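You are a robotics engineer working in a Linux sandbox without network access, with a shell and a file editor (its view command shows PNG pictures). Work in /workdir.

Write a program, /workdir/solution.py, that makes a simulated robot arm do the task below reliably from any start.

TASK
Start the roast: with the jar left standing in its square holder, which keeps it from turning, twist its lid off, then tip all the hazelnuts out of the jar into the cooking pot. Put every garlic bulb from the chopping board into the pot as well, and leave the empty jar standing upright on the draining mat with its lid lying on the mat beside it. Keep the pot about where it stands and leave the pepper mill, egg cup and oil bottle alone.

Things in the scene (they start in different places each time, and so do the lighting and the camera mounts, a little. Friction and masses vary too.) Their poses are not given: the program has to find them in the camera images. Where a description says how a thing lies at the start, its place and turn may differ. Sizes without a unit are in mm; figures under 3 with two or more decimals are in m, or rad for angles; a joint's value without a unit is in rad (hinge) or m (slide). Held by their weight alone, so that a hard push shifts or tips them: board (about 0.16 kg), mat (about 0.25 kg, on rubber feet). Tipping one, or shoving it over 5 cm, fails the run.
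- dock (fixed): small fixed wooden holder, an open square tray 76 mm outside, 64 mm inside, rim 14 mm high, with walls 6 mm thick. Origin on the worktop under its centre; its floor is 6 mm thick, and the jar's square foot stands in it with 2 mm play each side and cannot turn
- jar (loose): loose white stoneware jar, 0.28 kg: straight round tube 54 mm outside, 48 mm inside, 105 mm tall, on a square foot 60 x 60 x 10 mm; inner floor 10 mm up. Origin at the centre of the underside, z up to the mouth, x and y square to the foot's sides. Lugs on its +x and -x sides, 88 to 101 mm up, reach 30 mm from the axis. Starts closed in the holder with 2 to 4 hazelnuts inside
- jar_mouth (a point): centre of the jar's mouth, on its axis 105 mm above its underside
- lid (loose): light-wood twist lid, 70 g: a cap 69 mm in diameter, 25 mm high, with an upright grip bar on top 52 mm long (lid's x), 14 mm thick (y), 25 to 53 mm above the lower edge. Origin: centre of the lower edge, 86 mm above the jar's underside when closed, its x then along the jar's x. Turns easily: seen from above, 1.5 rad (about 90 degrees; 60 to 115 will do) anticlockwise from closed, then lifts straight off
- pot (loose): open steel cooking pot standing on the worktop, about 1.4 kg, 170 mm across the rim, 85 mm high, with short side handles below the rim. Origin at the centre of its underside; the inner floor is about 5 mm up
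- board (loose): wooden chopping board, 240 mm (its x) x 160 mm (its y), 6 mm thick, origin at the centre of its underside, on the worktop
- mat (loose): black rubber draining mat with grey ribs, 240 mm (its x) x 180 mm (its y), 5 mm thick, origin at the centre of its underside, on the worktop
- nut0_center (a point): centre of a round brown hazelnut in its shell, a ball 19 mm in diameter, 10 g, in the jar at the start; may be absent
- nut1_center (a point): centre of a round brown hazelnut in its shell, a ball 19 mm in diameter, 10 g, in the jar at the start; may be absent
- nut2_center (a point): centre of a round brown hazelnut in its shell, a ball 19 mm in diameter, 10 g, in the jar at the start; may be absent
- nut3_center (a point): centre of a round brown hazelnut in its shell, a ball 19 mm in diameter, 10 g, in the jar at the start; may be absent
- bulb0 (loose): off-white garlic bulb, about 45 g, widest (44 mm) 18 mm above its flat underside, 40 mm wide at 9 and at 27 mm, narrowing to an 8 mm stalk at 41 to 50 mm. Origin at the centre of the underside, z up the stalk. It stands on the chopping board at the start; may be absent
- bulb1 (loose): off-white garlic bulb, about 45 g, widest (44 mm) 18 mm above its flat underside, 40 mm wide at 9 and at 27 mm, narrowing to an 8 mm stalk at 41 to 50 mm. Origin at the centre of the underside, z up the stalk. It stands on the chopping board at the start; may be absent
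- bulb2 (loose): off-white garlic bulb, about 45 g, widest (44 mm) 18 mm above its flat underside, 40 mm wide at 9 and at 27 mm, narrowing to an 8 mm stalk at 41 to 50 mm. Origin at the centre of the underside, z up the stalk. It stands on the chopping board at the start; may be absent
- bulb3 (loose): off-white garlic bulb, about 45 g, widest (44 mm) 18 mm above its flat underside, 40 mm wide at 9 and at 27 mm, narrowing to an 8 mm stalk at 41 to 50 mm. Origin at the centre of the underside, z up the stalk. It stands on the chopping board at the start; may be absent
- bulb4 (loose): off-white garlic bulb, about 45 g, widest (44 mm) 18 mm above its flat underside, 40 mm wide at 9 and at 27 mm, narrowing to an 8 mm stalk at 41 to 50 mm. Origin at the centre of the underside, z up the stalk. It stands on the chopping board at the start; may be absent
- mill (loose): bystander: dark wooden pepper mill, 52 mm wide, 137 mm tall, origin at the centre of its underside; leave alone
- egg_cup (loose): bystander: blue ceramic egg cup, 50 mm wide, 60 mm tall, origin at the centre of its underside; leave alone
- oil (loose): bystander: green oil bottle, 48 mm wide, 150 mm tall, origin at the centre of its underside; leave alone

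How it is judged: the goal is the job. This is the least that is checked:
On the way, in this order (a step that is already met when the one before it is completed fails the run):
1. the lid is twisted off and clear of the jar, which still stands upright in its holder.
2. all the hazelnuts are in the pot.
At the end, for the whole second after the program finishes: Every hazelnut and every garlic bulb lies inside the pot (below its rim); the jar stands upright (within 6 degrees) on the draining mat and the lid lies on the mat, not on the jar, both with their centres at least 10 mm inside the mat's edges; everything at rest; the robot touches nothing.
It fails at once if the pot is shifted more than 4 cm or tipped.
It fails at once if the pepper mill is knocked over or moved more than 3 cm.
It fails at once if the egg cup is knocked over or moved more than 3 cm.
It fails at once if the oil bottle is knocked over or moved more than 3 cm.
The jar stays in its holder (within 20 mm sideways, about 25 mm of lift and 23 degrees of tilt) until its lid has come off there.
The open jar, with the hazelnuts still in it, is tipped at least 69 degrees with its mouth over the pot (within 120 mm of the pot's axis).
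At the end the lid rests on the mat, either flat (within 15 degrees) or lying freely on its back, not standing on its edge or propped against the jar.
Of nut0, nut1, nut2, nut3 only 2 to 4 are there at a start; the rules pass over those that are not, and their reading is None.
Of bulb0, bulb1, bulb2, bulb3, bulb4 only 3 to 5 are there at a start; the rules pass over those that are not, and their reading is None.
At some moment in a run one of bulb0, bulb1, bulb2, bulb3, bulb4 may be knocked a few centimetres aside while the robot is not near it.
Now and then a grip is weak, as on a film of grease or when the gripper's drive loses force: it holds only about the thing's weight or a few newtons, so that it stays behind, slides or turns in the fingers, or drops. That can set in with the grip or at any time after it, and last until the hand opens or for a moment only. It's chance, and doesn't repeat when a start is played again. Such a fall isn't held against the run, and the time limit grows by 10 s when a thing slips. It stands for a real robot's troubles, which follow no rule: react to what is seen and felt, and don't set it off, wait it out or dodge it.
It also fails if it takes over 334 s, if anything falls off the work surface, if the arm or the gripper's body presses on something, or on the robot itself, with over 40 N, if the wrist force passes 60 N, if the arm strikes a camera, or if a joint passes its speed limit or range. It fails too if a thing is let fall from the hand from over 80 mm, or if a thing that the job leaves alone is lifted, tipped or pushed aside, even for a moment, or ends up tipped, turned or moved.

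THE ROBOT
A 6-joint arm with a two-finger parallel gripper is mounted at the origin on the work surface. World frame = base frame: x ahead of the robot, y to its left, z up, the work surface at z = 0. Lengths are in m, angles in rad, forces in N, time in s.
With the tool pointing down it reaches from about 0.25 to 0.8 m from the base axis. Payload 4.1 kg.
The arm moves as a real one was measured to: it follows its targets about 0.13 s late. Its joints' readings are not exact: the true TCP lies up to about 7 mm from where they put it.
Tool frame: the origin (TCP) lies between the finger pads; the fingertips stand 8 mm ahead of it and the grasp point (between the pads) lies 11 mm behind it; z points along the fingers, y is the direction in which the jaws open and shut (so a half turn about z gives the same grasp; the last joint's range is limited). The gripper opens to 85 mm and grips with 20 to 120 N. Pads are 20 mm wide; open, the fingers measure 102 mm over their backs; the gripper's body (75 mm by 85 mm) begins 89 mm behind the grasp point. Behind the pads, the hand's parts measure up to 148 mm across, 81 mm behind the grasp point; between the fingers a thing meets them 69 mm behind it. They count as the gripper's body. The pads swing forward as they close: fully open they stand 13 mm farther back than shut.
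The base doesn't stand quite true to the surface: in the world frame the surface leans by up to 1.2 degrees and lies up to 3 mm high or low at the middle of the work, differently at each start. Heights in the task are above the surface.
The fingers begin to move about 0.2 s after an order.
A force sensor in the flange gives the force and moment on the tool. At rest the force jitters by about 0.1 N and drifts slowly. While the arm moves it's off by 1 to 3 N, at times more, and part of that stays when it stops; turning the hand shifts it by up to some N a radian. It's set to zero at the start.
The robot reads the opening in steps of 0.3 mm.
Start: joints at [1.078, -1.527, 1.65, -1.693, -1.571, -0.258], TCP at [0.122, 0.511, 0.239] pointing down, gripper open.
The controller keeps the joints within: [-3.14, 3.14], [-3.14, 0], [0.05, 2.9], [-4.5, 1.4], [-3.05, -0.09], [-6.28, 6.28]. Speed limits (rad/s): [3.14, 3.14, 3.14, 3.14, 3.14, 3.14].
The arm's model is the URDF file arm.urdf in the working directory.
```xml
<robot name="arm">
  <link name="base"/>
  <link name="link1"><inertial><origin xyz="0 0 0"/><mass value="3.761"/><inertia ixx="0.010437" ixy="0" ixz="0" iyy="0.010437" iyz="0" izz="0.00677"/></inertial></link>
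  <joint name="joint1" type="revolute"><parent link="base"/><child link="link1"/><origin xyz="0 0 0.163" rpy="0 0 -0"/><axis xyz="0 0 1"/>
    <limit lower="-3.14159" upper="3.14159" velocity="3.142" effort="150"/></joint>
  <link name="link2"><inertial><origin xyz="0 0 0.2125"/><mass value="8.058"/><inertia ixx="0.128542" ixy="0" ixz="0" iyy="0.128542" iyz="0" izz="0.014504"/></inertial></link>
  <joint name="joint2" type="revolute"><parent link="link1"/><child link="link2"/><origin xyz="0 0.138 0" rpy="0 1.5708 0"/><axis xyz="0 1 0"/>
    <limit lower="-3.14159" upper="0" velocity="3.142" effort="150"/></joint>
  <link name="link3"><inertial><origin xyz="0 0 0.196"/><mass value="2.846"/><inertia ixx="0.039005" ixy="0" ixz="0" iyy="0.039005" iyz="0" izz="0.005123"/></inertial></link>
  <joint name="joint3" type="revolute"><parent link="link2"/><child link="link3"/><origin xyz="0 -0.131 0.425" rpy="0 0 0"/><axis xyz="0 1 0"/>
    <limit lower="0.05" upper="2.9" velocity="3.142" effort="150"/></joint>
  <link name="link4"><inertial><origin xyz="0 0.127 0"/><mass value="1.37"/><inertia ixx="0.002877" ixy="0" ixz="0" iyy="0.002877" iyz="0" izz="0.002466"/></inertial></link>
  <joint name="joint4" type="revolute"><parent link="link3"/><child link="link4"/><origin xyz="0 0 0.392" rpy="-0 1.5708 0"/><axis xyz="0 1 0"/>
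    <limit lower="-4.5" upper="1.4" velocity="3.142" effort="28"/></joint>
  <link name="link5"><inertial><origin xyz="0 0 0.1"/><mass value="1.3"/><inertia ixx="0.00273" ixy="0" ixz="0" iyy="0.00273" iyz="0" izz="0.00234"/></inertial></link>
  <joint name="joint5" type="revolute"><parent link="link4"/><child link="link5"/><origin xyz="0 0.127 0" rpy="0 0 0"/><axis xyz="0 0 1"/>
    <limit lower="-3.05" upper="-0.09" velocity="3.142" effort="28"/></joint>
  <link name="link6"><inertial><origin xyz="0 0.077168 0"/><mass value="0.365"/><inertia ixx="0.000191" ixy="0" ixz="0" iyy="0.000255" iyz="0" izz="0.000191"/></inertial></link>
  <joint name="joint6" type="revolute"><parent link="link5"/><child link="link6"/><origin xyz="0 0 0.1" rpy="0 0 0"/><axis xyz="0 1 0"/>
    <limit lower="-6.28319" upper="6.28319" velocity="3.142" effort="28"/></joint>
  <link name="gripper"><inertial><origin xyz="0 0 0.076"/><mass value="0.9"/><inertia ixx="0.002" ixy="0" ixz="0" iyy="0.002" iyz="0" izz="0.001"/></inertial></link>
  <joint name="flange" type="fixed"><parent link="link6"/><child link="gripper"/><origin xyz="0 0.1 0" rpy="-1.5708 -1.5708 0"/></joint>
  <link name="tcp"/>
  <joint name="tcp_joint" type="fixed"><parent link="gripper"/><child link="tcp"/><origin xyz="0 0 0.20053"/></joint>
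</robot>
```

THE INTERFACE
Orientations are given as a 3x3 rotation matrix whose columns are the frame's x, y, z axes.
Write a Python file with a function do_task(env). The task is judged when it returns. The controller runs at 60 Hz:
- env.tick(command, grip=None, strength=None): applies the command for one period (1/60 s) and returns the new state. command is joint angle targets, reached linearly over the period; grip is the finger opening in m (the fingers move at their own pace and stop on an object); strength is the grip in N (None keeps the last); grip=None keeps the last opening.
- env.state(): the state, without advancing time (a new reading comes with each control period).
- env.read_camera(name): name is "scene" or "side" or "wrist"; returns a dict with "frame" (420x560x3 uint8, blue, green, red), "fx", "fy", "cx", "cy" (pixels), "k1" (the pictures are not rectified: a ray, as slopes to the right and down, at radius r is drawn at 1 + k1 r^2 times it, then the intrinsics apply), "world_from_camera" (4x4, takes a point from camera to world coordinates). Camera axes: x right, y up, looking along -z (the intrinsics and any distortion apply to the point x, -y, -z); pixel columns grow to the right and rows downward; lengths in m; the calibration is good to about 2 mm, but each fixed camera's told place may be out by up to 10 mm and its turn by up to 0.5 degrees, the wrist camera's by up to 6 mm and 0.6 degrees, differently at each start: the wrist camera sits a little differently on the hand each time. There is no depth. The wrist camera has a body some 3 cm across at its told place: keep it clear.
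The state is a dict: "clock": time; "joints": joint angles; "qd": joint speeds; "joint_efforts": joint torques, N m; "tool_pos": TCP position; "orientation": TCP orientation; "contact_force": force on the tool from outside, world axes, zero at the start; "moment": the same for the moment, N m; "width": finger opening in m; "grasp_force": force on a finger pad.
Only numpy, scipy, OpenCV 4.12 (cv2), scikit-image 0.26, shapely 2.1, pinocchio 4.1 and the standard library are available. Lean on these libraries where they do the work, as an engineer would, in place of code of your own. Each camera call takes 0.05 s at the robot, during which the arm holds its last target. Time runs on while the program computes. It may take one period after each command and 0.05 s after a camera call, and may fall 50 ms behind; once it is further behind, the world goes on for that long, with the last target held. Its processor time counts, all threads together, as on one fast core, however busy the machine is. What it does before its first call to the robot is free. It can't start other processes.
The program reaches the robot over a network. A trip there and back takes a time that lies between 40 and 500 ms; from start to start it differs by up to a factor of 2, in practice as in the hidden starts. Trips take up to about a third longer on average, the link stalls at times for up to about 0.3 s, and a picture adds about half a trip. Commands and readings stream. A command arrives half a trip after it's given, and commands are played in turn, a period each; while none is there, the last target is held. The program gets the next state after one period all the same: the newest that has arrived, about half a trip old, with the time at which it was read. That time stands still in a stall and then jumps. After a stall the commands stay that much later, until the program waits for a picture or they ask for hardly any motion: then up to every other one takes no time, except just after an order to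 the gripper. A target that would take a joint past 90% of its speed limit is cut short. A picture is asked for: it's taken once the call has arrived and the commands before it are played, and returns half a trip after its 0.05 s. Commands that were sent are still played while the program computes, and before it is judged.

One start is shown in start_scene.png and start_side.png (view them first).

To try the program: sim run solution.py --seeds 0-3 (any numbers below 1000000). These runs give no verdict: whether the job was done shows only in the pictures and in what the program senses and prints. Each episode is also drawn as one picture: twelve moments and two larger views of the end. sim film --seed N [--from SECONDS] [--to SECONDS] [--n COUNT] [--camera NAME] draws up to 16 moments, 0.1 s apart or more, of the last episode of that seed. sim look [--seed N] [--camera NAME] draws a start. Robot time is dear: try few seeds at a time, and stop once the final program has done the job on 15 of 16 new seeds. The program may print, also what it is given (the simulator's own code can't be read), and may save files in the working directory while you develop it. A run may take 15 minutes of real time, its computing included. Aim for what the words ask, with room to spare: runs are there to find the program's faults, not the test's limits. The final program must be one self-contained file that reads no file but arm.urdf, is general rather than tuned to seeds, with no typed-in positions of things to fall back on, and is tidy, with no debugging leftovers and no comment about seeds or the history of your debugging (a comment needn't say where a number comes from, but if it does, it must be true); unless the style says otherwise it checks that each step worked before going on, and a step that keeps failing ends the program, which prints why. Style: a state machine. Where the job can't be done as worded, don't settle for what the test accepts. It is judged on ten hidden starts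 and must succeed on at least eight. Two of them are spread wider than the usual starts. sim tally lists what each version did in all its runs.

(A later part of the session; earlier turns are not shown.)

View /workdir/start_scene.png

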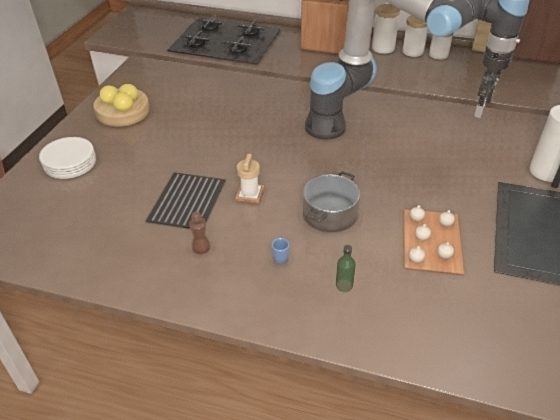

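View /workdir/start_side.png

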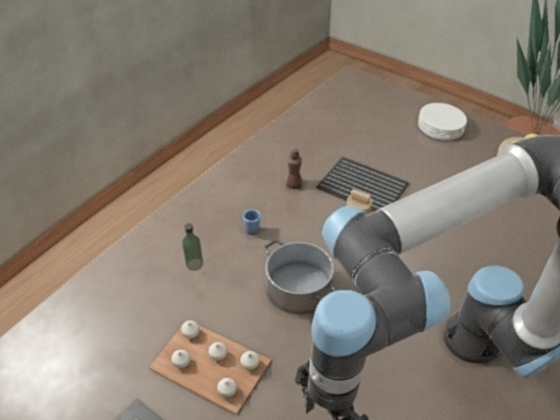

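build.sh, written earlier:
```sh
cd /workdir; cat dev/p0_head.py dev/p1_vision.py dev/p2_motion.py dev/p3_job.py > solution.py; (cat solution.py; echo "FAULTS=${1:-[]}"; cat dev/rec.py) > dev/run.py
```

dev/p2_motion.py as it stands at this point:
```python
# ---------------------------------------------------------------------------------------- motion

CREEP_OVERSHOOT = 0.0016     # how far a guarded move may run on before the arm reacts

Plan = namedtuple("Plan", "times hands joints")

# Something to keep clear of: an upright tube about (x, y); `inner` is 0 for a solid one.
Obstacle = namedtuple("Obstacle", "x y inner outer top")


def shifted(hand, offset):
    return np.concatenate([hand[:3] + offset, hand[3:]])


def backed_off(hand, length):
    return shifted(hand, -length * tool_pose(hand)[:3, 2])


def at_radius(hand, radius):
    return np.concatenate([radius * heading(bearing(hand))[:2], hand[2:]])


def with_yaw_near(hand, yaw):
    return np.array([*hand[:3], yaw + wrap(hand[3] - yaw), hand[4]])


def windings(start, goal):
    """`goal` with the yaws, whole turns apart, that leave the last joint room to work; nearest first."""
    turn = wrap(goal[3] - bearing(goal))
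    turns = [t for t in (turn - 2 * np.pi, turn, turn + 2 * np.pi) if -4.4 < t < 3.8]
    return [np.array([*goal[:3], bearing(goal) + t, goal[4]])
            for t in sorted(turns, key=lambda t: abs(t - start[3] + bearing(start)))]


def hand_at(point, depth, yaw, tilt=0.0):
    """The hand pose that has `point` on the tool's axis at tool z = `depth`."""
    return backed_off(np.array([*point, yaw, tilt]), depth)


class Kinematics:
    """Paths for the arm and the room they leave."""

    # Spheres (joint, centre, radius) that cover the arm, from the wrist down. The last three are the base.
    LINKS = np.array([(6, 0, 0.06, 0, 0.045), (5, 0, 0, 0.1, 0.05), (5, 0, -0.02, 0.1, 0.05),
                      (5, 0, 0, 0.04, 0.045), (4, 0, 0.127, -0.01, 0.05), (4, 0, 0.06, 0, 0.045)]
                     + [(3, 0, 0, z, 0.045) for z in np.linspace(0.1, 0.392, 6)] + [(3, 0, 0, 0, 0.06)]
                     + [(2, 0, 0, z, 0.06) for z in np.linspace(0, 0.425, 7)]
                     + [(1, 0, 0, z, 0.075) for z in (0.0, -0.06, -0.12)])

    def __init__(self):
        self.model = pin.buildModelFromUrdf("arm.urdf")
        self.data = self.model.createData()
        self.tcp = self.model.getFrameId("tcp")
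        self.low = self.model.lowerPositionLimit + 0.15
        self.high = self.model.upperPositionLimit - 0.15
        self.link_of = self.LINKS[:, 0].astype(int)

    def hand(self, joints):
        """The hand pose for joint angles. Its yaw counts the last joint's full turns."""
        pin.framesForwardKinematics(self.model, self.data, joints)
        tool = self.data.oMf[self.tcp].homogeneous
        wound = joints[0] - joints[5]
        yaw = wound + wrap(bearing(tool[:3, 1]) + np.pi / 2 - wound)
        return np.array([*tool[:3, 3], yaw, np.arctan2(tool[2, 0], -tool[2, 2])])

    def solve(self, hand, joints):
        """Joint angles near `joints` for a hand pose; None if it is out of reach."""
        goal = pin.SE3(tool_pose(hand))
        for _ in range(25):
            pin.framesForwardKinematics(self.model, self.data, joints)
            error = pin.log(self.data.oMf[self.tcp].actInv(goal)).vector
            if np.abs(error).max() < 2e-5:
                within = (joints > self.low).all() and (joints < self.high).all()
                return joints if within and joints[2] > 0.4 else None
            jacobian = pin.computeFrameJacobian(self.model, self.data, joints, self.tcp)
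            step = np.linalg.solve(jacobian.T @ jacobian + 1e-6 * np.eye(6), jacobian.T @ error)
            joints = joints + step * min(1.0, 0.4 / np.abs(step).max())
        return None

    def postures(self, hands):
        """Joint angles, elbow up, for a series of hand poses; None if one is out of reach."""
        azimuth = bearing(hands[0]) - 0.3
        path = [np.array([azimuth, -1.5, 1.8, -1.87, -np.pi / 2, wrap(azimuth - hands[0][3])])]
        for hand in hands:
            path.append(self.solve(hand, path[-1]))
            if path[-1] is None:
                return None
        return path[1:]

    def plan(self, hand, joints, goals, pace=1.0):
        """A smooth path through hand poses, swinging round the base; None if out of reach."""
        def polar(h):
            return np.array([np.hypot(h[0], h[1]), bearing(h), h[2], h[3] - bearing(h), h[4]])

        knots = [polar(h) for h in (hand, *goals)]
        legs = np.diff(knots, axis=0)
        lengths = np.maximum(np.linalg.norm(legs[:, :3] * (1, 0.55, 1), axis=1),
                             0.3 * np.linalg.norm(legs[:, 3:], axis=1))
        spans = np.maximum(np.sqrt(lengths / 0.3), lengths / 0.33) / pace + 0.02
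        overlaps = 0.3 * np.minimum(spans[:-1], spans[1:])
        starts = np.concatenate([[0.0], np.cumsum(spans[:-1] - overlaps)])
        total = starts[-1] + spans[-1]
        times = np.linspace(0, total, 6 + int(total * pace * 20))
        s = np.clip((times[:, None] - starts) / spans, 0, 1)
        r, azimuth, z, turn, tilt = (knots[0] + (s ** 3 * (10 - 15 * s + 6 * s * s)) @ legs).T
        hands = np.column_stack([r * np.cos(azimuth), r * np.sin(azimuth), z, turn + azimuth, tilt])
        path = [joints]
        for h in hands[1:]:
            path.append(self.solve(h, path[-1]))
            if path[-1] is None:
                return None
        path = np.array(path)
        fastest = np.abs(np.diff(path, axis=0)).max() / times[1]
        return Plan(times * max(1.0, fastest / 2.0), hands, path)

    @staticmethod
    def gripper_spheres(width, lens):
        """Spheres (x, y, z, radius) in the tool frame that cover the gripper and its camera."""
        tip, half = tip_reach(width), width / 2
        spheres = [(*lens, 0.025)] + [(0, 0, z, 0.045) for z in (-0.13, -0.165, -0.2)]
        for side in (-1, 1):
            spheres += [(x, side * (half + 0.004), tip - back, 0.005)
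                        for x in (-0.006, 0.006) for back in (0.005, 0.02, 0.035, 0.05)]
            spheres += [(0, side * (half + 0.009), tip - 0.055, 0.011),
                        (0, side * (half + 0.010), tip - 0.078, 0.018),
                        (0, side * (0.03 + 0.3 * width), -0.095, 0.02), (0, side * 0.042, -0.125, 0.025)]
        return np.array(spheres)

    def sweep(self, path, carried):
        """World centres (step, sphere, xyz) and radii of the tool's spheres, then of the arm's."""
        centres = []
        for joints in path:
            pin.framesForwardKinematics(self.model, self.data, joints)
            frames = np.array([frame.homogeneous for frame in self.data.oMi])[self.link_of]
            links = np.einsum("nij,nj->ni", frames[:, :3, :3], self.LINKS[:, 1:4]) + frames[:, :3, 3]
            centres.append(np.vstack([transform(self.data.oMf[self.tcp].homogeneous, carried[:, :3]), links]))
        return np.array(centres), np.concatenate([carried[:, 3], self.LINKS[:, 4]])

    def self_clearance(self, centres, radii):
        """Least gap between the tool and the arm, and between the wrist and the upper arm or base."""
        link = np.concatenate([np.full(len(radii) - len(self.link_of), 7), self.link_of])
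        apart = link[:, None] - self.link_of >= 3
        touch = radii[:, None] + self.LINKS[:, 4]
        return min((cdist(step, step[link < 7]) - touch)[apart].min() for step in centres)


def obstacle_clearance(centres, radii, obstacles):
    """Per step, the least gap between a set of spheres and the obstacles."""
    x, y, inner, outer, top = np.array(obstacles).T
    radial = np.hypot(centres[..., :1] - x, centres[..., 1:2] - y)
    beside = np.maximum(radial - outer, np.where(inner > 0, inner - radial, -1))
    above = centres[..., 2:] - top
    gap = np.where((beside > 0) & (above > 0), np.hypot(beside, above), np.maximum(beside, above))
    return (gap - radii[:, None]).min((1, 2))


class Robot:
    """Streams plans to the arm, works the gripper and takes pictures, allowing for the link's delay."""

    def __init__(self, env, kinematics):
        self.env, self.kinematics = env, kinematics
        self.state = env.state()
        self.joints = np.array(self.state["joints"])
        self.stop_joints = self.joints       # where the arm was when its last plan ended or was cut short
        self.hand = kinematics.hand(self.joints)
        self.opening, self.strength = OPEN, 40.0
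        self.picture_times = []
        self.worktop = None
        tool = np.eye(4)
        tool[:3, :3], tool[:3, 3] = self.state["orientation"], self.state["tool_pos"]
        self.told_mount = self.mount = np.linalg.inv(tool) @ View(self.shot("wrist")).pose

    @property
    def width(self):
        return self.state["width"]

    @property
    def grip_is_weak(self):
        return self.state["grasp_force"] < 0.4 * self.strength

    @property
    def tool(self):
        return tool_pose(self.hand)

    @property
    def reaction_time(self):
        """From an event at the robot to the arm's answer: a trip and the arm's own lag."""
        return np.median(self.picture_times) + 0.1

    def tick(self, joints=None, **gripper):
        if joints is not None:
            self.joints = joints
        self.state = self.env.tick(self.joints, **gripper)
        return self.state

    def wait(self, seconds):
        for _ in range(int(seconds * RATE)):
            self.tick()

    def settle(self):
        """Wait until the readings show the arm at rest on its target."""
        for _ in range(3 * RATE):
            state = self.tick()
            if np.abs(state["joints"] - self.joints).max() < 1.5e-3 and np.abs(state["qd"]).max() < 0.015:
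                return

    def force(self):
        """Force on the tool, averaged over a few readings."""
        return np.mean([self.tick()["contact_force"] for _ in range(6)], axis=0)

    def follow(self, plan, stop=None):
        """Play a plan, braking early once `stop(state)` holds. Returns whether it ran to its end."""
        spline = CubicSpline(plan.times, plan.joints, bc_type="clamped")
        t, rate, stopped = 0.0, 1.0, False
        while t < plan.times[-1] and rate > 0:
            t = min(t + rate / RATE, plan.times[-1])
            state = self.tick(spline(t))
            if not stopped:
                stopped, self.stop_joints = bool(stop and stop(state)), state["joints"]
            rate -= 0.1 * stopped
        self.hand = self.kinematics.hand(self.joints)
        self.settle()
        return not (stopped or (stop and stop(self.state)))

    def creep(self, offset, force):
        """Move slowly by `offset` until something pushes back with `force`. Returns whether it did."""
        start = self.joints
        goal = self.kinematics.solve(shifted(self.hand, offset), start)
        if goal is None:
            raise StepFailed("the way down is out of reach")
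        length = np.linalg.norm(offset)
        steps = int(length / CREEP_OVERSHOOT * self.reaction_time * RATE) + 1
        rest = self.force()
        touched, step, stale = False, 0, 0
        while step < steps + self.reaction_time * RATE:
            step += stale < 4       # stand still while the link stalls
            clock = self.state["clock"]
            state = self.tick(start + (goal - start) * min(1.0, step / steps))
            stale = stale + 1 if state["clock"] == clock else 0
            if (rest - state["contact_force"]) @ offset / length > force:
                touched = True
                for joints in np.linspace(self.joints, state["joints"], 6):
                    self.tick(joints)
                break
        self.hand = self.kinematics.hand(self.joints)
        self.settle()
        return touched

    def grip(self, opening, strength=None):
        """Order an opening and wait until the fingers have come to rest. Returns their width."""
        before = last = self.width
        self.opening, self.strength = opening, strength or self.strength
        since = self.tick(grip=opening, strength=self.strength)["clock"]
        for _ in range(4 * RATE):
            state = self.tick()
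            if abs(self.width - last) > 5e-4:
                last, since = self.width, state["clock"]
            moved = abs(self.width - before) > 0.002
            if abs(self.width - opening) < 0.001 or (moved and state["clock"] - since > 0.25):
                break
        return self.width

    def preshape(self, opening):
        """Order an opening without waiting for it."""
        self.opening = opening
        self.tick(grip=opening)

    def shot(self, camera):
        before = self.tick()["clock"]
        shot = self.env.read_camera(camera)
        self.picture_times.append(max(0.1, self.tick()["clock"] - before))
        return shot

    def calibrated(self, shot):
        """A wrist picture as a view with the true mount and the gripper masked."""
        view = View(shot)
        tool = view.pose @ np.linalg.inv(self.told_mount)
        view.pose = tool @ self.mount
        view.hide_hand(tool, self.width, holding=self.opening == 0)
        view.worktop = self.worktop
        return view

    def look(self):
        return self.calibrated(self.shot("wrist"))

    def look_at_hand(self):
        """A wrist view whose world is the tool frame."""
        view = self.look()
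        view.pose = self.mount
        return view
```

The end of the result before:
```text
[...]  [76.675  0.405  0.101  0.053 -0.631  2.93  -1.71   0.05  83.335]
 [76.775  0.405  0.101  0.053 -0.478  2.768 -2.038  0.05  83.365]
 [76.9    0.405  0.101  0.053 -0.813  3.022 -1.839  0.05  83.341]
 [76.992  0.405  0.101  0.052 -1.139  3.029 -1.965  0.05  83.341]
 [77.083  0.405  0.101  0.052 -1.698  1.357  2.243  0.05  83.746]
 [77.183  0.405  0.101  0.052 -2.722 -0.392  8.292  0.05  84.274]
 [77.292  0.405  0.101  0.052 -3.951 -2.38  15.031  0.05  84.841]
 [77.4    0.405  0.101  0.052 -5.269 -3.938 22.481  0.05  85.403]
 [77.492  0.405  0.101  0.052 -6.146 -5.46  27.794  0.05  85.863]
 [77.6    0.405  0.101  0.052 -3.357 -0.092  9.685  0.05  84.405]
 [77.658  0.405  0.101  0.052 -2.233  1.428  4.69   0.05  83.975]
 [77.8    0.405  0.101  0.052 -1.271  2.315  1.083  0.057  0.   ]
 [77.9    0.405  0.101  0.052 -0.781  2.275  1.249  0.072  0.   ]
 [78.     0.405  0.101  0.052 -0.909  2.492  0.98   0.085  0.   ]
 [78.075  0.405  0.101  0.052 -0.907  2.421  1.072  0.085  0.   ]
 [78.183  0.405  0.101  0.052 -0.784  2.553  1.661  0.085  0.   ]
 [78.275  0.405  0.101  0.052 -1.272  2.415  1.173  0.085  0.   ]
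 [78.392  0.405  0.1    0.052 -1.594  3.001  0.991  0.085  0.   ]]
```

```bash
cd /workdir; python - <<'E'
def sub(f,a,b):
    s=open(f).read(); assert s.count(a)==1,(f,a,s.count(a)); open(f,'w').write(s.replace(a,b))
m='dev/p2_motion.py'
sub(m,"CREEP_OVERSHOOT = 0.0016 ","CREEP_OVERSHOOT = 0.0012 ")
E
sh dev/build.sh; for s in 27 28 30 31 32 33; do sim film --seed $s --n 2 --camera side; done; python -c "
import cv2,glob
for f in sorted(glob.glob('pics/part_*_27.png')):print(f,cv2.imread(f).shape)"
```

View /workdir/dev/t2.png

```text
picture: /workdir/pics/part_3_27.png
picture: /workdir/pics/part_4_28.png
picture: /workdir/pics/part_5_30.png
picture: /workdir/pics/part_6_31.png
picture: /workdir/pics/part_7_32.png
picture: /workdir/pics/part_8_33.png
pics/part_3_27.png (450, 1200, 3)
```

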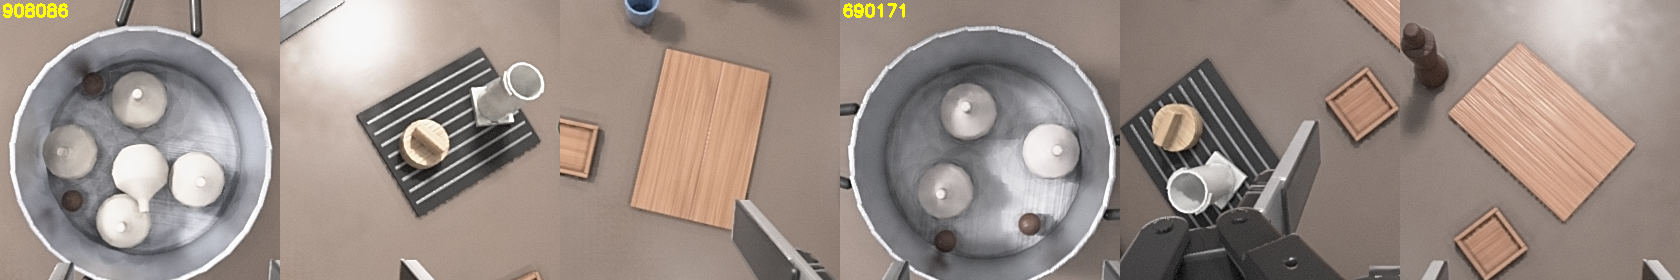

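```bash
cd /workdir; cat > dev/sd.py <<'E'
import cv2,sys,numpy as np
ims=[]
for f in sys.argv[1:]:
    im=cv2.cvtColor(cv2.imread(f),cv2.COLOR_BGR2GRAY).astype(int);d=np.clip(128+3*(im[:,600:]-im[:,:600]),0,255).astype(np.uint8)
    cv2.putText(d,f[-6:-4],(5,440),0,.8,255,2);ims.append(d)
while len(ims)%3: ims.append(ims[0]*0)
cv2.imwrite('dev/t.png',np.vstack([np.hstack(ims[i:i+3]) for i in range(0,len(ims),3)]))
E
python dev/sd.py pics/part_[3-8]_*.png
```

View /workdir/dev/t.png

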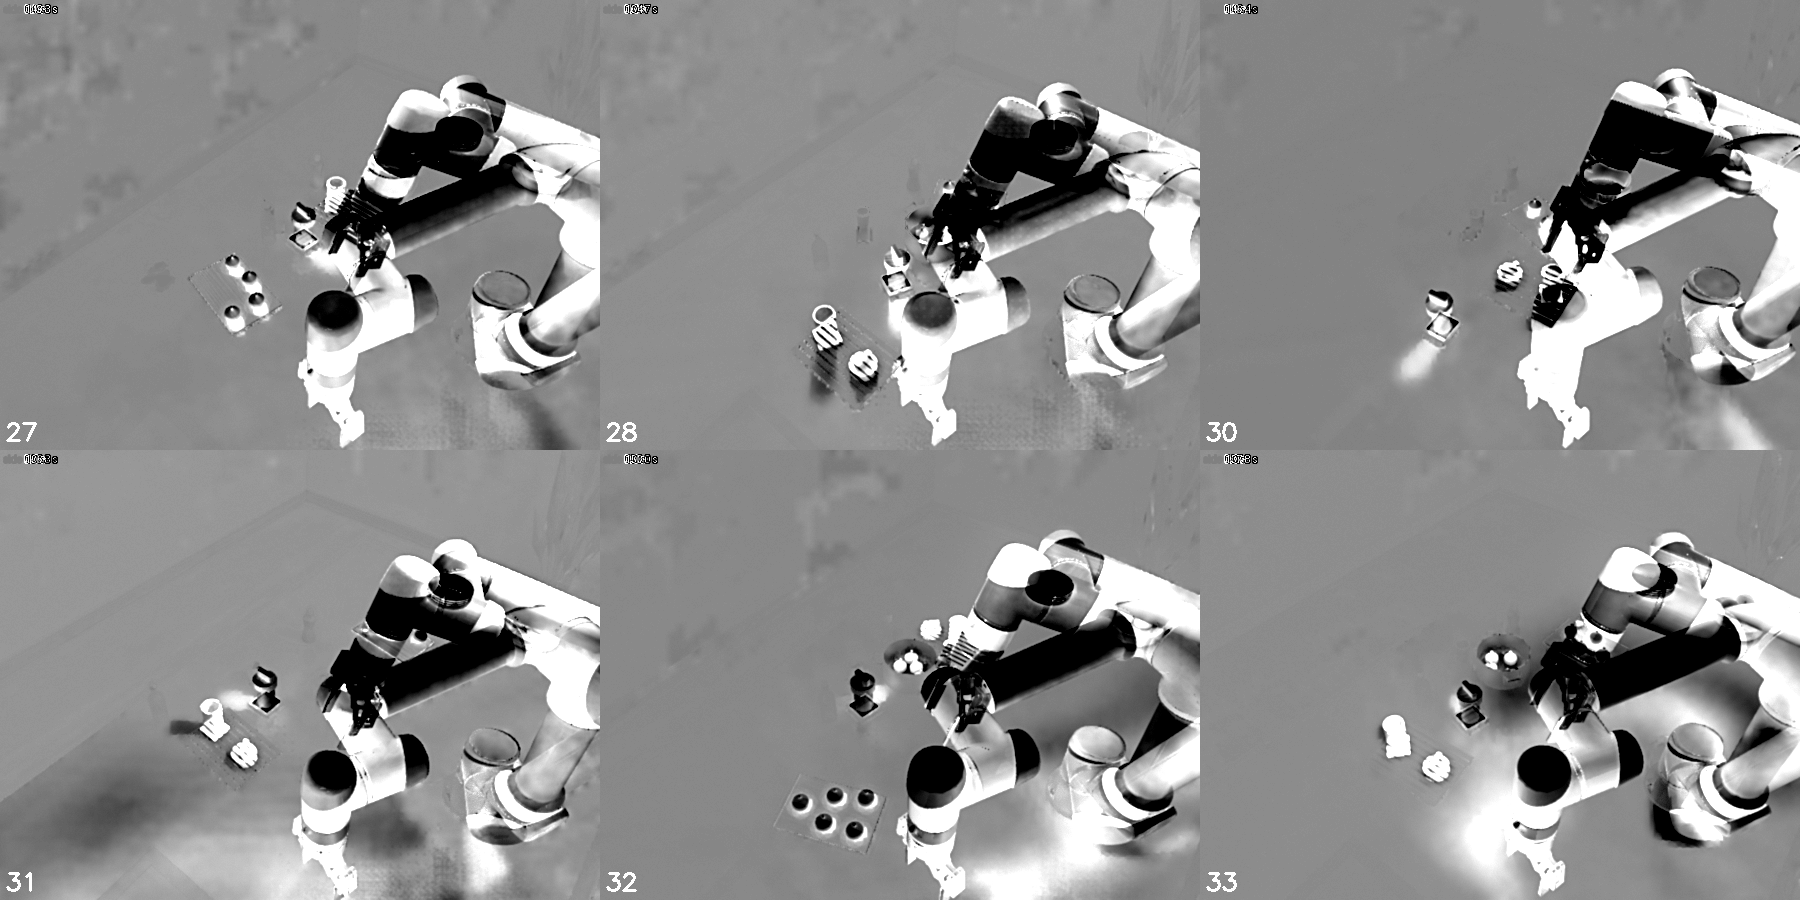

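```bash
cd /workdir; cat > dev/brief.sh <<'E'
grep -v -E "printed|drawn" $1 | awk '/^seed/{last=""} /in the pot$/{last=$0;next} /done|giving/{print last} {print}' | sed 's/peaks (.*limit)://' | cut -c1-200
E
md5sum solution.py; sim run solution.py --seeds 35-42 > dev/v2.txt; sh dev/brief.sh dev/v2.txt; sim tally | tail -1
```

```text
196fdd39f811cedb6c16c555dda16f65  solution.py
seed 35: ran (120.01 s, 3.11 s of it while the program computed)
   {'wrist_N': 15.2, 'joint_speed': 0.6}
    [ 39.3 s] 4 hazelnuts in the jar
    [ 70.5 s] 0 hazelnuts in the jar
    [108.6 s] 4 hazelnuts and 3 bulbs in the pot
    [118.5 s] done
seed 36: ran (141.42 s, 3.34 s of it while the program computed)
   {'wrist_N': 12.96, 'joint_speed': 0.63}
    [ 41.0 s] 4 hazelnuts in the jar
    [ 75.1 s] 0 hazelnuts in the jar
    [ 93.3 s] the bulb is not where it was last seen
    [129.2 s] 4 hazelnuts and 4 bulbs in the pot
    [140.0 s] done
seed 37: ran (166.9 s, 3.48 s of it while the program computed)
   {'wrist_N': 15.05, 'joint_speed': 0.58}
    [ 46.3 s] 3 hazelnuts in the jar
    [ 83.2 s] 0 hazelnuts in the jar
    [153.4 s] 3 hazelnuts and 4 bulbs in the pot
    [165.4 s] done
seed 38: ran (145.62 s, 3.08 s of it while the program computed)
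   {'wrist_N': 12.4, 'joint_speed': 0.56}
    [ 45.8 s] 2 hazelnuts in the jar
    [ 80.9 s] 0 hazelnuts in the jar
    [101.9 s] PICK_PIECE failed: the fingers hardly press on the bulb
    [133.1 s] 2 hazelnuts and 3 bulbs in the pot
    [144.1 s] done
seed 39: ran (150.33 s, 3.32 s of it while the program computed)
   {'wrist_N': 14.15, 'joint_speed': 0.58}
    [ 41.6 s] 2 hazelnuts in the jar
    [ 74.3 s] 0 hazelnuts in the jar
    [138.5 s] 2 hazelnuts and 5 bulbs in the pot
    [148.6 s] done
seed 40: ran (163.45 s, 3.68 s of it while the program computed)
   {'wrist_N': 19.93, 'joint_speed': 0.63}
    [ 44.5 s] 2 hazelnuts in the jar
    [ 80.6 s] 0 hazelnuts in the jar
    [150.3 s] 2 hazelnuts and 5 bulbs in the pot
    [161.9 s] done
seed 41: ran (137.99 s, 3.17 s of it while the program computed)
   {'wrist_N': 13.4, 'joint_speed': 0.63}
    [ 39.0 s] 2 hazelnuts in the jar
    [ 71.9 s] 0 hazelnuts in the jar
    [125.7 s] 2 hazelnuts and 4 bulbs in the pot
    [136.5 s] done
seed 42: ran (153.42 s, 3.23 s of it while the program computed)
   {'wrist_N': 29.64, 'joint_speed': 0.59}
    [ 42.1 s] 3 hazelnuts in the jar
    [ 74.8 s] 0 hazelnuts in the jar
    [142.2 s] 3 hazelnuts and 4 bulbs in the pot
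    [151.9 s] done
8 run
version 24, solution.py as it stands: 8 runs, on seeds 35-42; peak wrist force 30 N, highest fall 44 mm, largest shift of a thing to be left alone 2 mm
```

```bash
cd /workdir; sim run solution.py --seeds 43-50 > dev/v3.txt; sh dev/brief.sh dev/v3.txt; sim tally | tail -1
```

```text
seed 43: ran (152.75 s, 3.03 s of it while the program computed)
   {'wrist_N': 13.68, 'joint_speed': 0.62}
    [ 41.2 s] 2 hazelnuts in the jar
    [ 74.5 s] 0 hazelnuts in the jar
    [139.9 s] 2 hazelnuts and 4 bulbs in the pot
    [151.3 s] done
seed 44: ran (184.36 s, 3.66 s of it while the program computed)
   {'wrist_N': 14.95, 'joint_speed': 0.62}
    [ 46.8 s] 4 hazelnuts in the jar
    [ 83.9 s] 0 hazelnuts in the jar
    [171.6 s] 4 hazelnuts and 5 bulbs in the pot
    [182.8 s] done
seed 45: ran (176.47 s, 3.92 s of it while the program computed)
   {'wrist_N': 13.25, 'joint_speed': 0.63}
    [ 42.1 s] 4 hazelnuts in the jar
    [ 49.0 s] GRIP_JAR failed: the fingers hardly press on the jar
    [ 52.9 s] 4 hazelnuts in the jar
    [ 84.8 s] 0 hazelnuts in the jar
    [102.4 s] the bulb is not where it was last seen
    [104.2 s] the bulb is not where it was last seen
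    [164.6 s] 4 hazelnuts and 5 bulbs in the pot
    [175.0 s] done
seed 46: ran (151.98 s, 3.24 s of it while the program computed)
   {'wrist_N': 17.65, 'joint_speed': 0.61}
    [ 43.0 s] 3 hazelnuts in the jar
    [ 80.6 s] 0 hazelnuts in the jar
    [ 85.5 s] the bulb is not where it was last seen
    [140.2 s] 3 hazelnuts and 4 bulbs in the pot
    [150.5 s] done
seed 47: ran (156.65 s, 2.85 s of it while the program computed)
   {'wrist_N': 14.26, 'joint_speed': 0.5}
    [ 42.9 s] 3 hazelnuts in the jar
    [ 77.7 s] 0 hazelnuts in the jar
    [145.2 s] 3 hazelnuts and 4 bulbs in the pot
    [155.2 s] done
seed 48: ran (125.39 s, 3.08 s of it while the program computed)
   {'wrist_N': 14.51, 'joint_speed': 0.62}
    [ 39.4 s] 2 hazelnuts in the jar
    [ 75.2 s] 0 hazelnuts in the jar
    [114.7 s] 2 hazelnuts and 3 bulbs in the pot
    [123.9 s] done
seed 49: ran (170.24 s, 3.45 s of it while the program computed)
   {'wrist_N': 13.38, 'joint_speed': 0.62}
    [ 45.3 s] 3 hazelnuts in the jar
    [ 80.5 s] 0 hazelnuts in the jar
    [158.0 s] 3 hazelnuts and 5 bulbs in the pot
    [168.7 s] done
seed 50: ran (181.93 s, 3.77 s of it while the program computed)
   {'wrist_N': 17.6, 'joint_speed': 0.58}
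    [ 46.0 s] 4 hazelnuts in the jar
    [ 82.0 s] 0 hazelnuts in the jar
    [ 90.3 s] PICK_PIECE failed: the fingers hardly press on the bulb
    [112.2 s] PICK_PIECE failed: the fingers hardly press on the bulb
    [169.6 s] 4 hazelnuts and 5 bulbs in the pot
    [180.4 s] done
8 run
version 24, solution.py as it stands: 16 runs, on seeds 35-50; peak wrist force 30 N, highest fall 49 mm, largest shift of a thing to be left alone 2 mm
```

```bash
cd /workdir; md5sum solution.py; cat > dev/endfilm.py <<'E'
import re,subprocess,cv2,numpy as np
txt=open('dev/v2.txt').read()+open('dev/v3.txt').read()
def frame(seed,t,cam):
    o=subprocess.run(['sim','film','--seed',seed,'--from',str(t),'--to',str(t+.1),'--n','2','--camera',cam],capture_output=True,text=True).stdout
    return cv2.imread(re.search(r'picture: (\S+)',o).group(1))[:450,:600]
tiles=[]
for seed,total,body in re.findall(r'seed (\d+): ran \(([\d.]+) s(.*?done)',txt,re.S):
    t=float(re.findall(r'\[\s*([\d.]+) s\] \d hazelnuts and',body)[-1])
    a=frame(seed,t-.3,'wrist')[0:340,130:470];b=frame(seed,float(total)-.2,'scene')[90:350,100:600]
    im=np.hstack([a,cv2.resize(b,(654,340),interpolation=cv2.INTER_CUBIC)]);cv2.putText(im,seed,(5,330),0,1,(0,255,255),2);tiles.append(im)
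for k in (0,1): cv2.imwrite(f'dev/e{k}.png',np.vstack([np.hstack(tiles[8*k+i:8*k+i+2]) for i in range(0,8,2)]))
E
python dev/endfilm.py
```

View /workdir/dev/e0.png

View /workdir/dev/e1.png

```text
196fdd39f811cedb6c16c555dda16f65  solution.py
```

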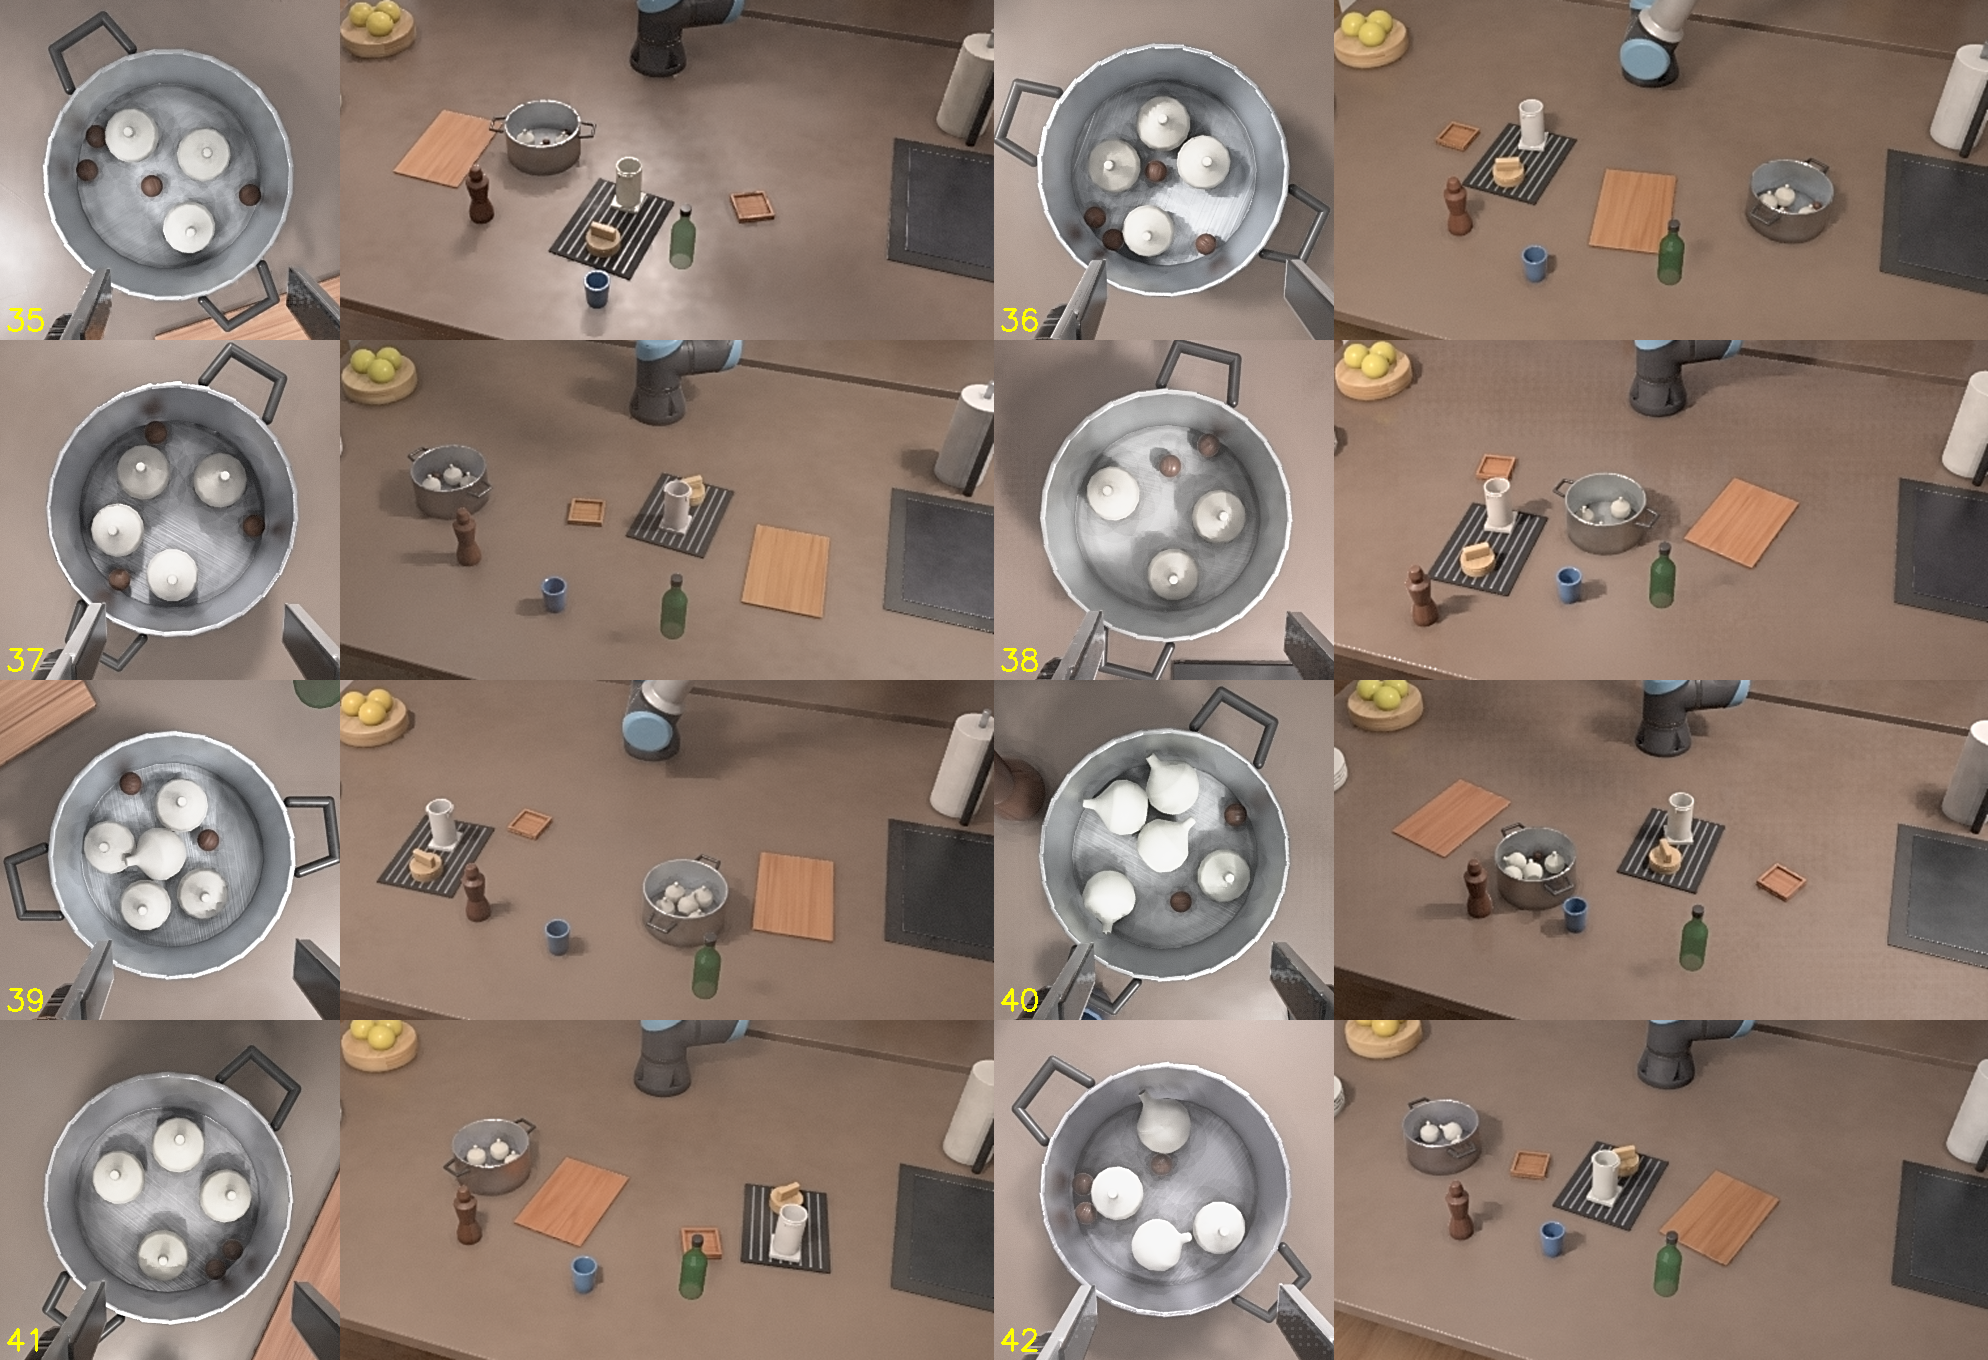

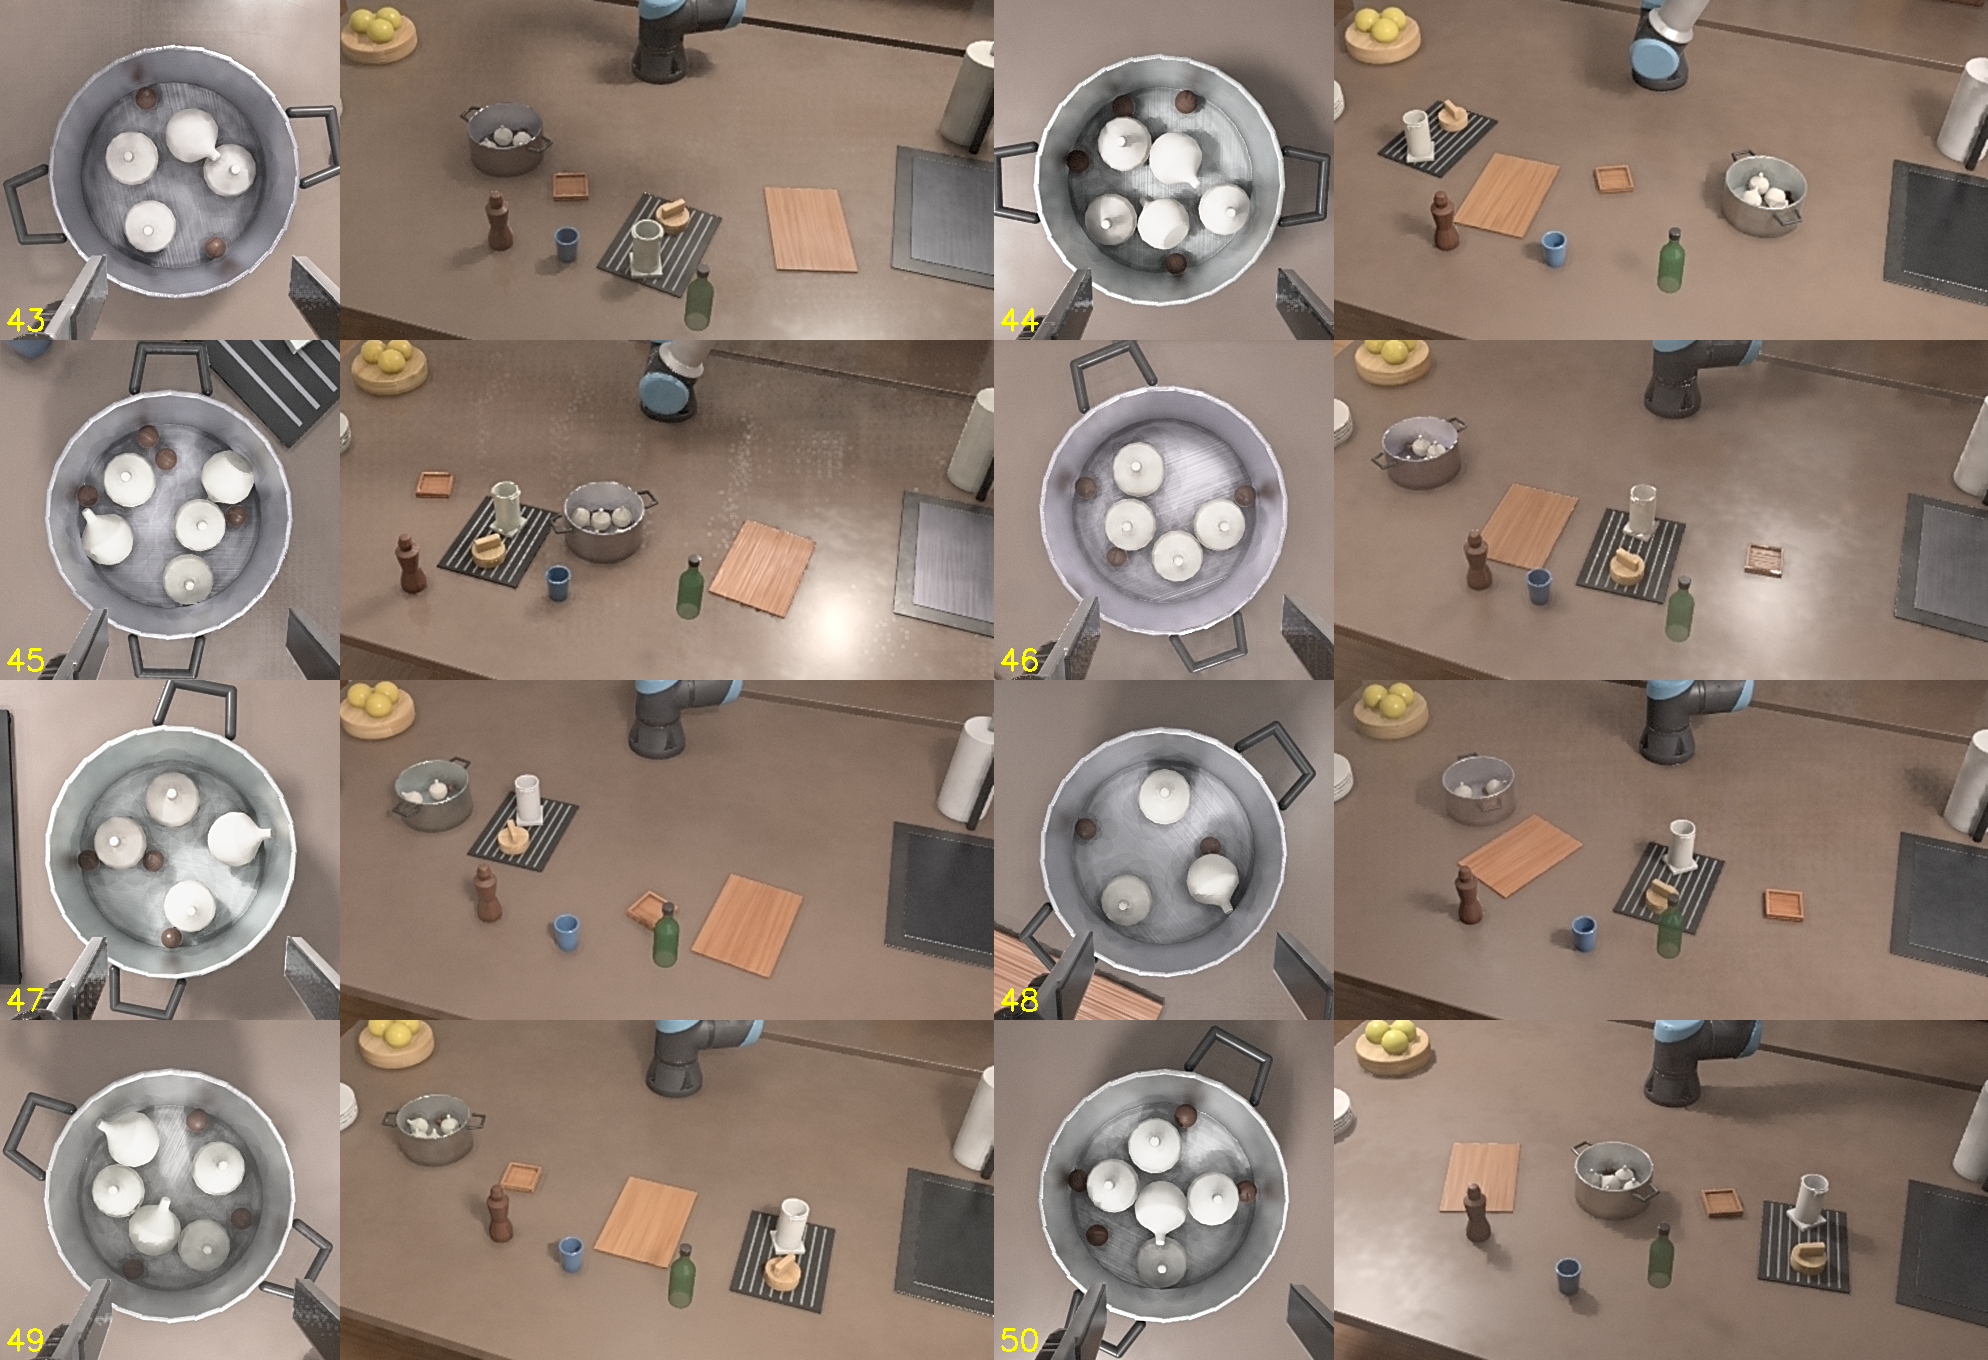

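```bash
cd /workdir; grep -n -i -E "seed|debug|todo|pickle|imwrite|open\(" solution.py; grep -n "print(" solution.py; wc -l solution.py; sim tally | tail -9
```

```text
1147:        print(f"[{self.robot.state['clock']:5.1f} s] {text}")
1757 solution.py
version 16, dev/run.py: 2 runs, on seeds 24-25; peak wrist force 22 N, highest fall 37 mm, largest shift of a thing to be left alone 2 mm
version 17, dev/run.py: 1 runs, on seeds 26; peak wrist force 24 N, highest fall 150 mm, largest shift of a thing to be left alone 1 mm
version 18, dev/run.py: 1 runs, on seeds 26; peak wrist force 22 N, highest fall 22 mm, largest shift of a thing to be left alone 1 mm
version 19, dev/run.py: 1 runs, on seeds 26; peak wrist force 28 N, highest fall 154 mm, largest shift of a thing to be left alone 1 mm
version 20, dev/run.py: 1 runs, on seeds 26; peak wrist force 24 N, highest fall 159 mm, largest shift of a thing to be left alone 1 mm
version 21, solution.py: 8 runs, on seeds 27-34; peak wrist force 39 N, highest fall 50 mm, largest shift of a thing to be left alone 5 mm
version 22, dev/run.py: 1 runs, on seeds 29; peak wrist force 2 N, highest fall 0 mm, largest shift of a thing to be left alone 0 mm
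version 23, dev/run.py: 2 runs, on seeds 29,34; peak wrist force 27 N, highest fall 41 mm, largest shift of a thing to be left alone 2 mm
version 24, solution.py as it stands: 16 runs, on seeds 35-50; peak wrist force 30 N, highest fall 49 mm, largest shift of a thing to be left alone 2 mm
```

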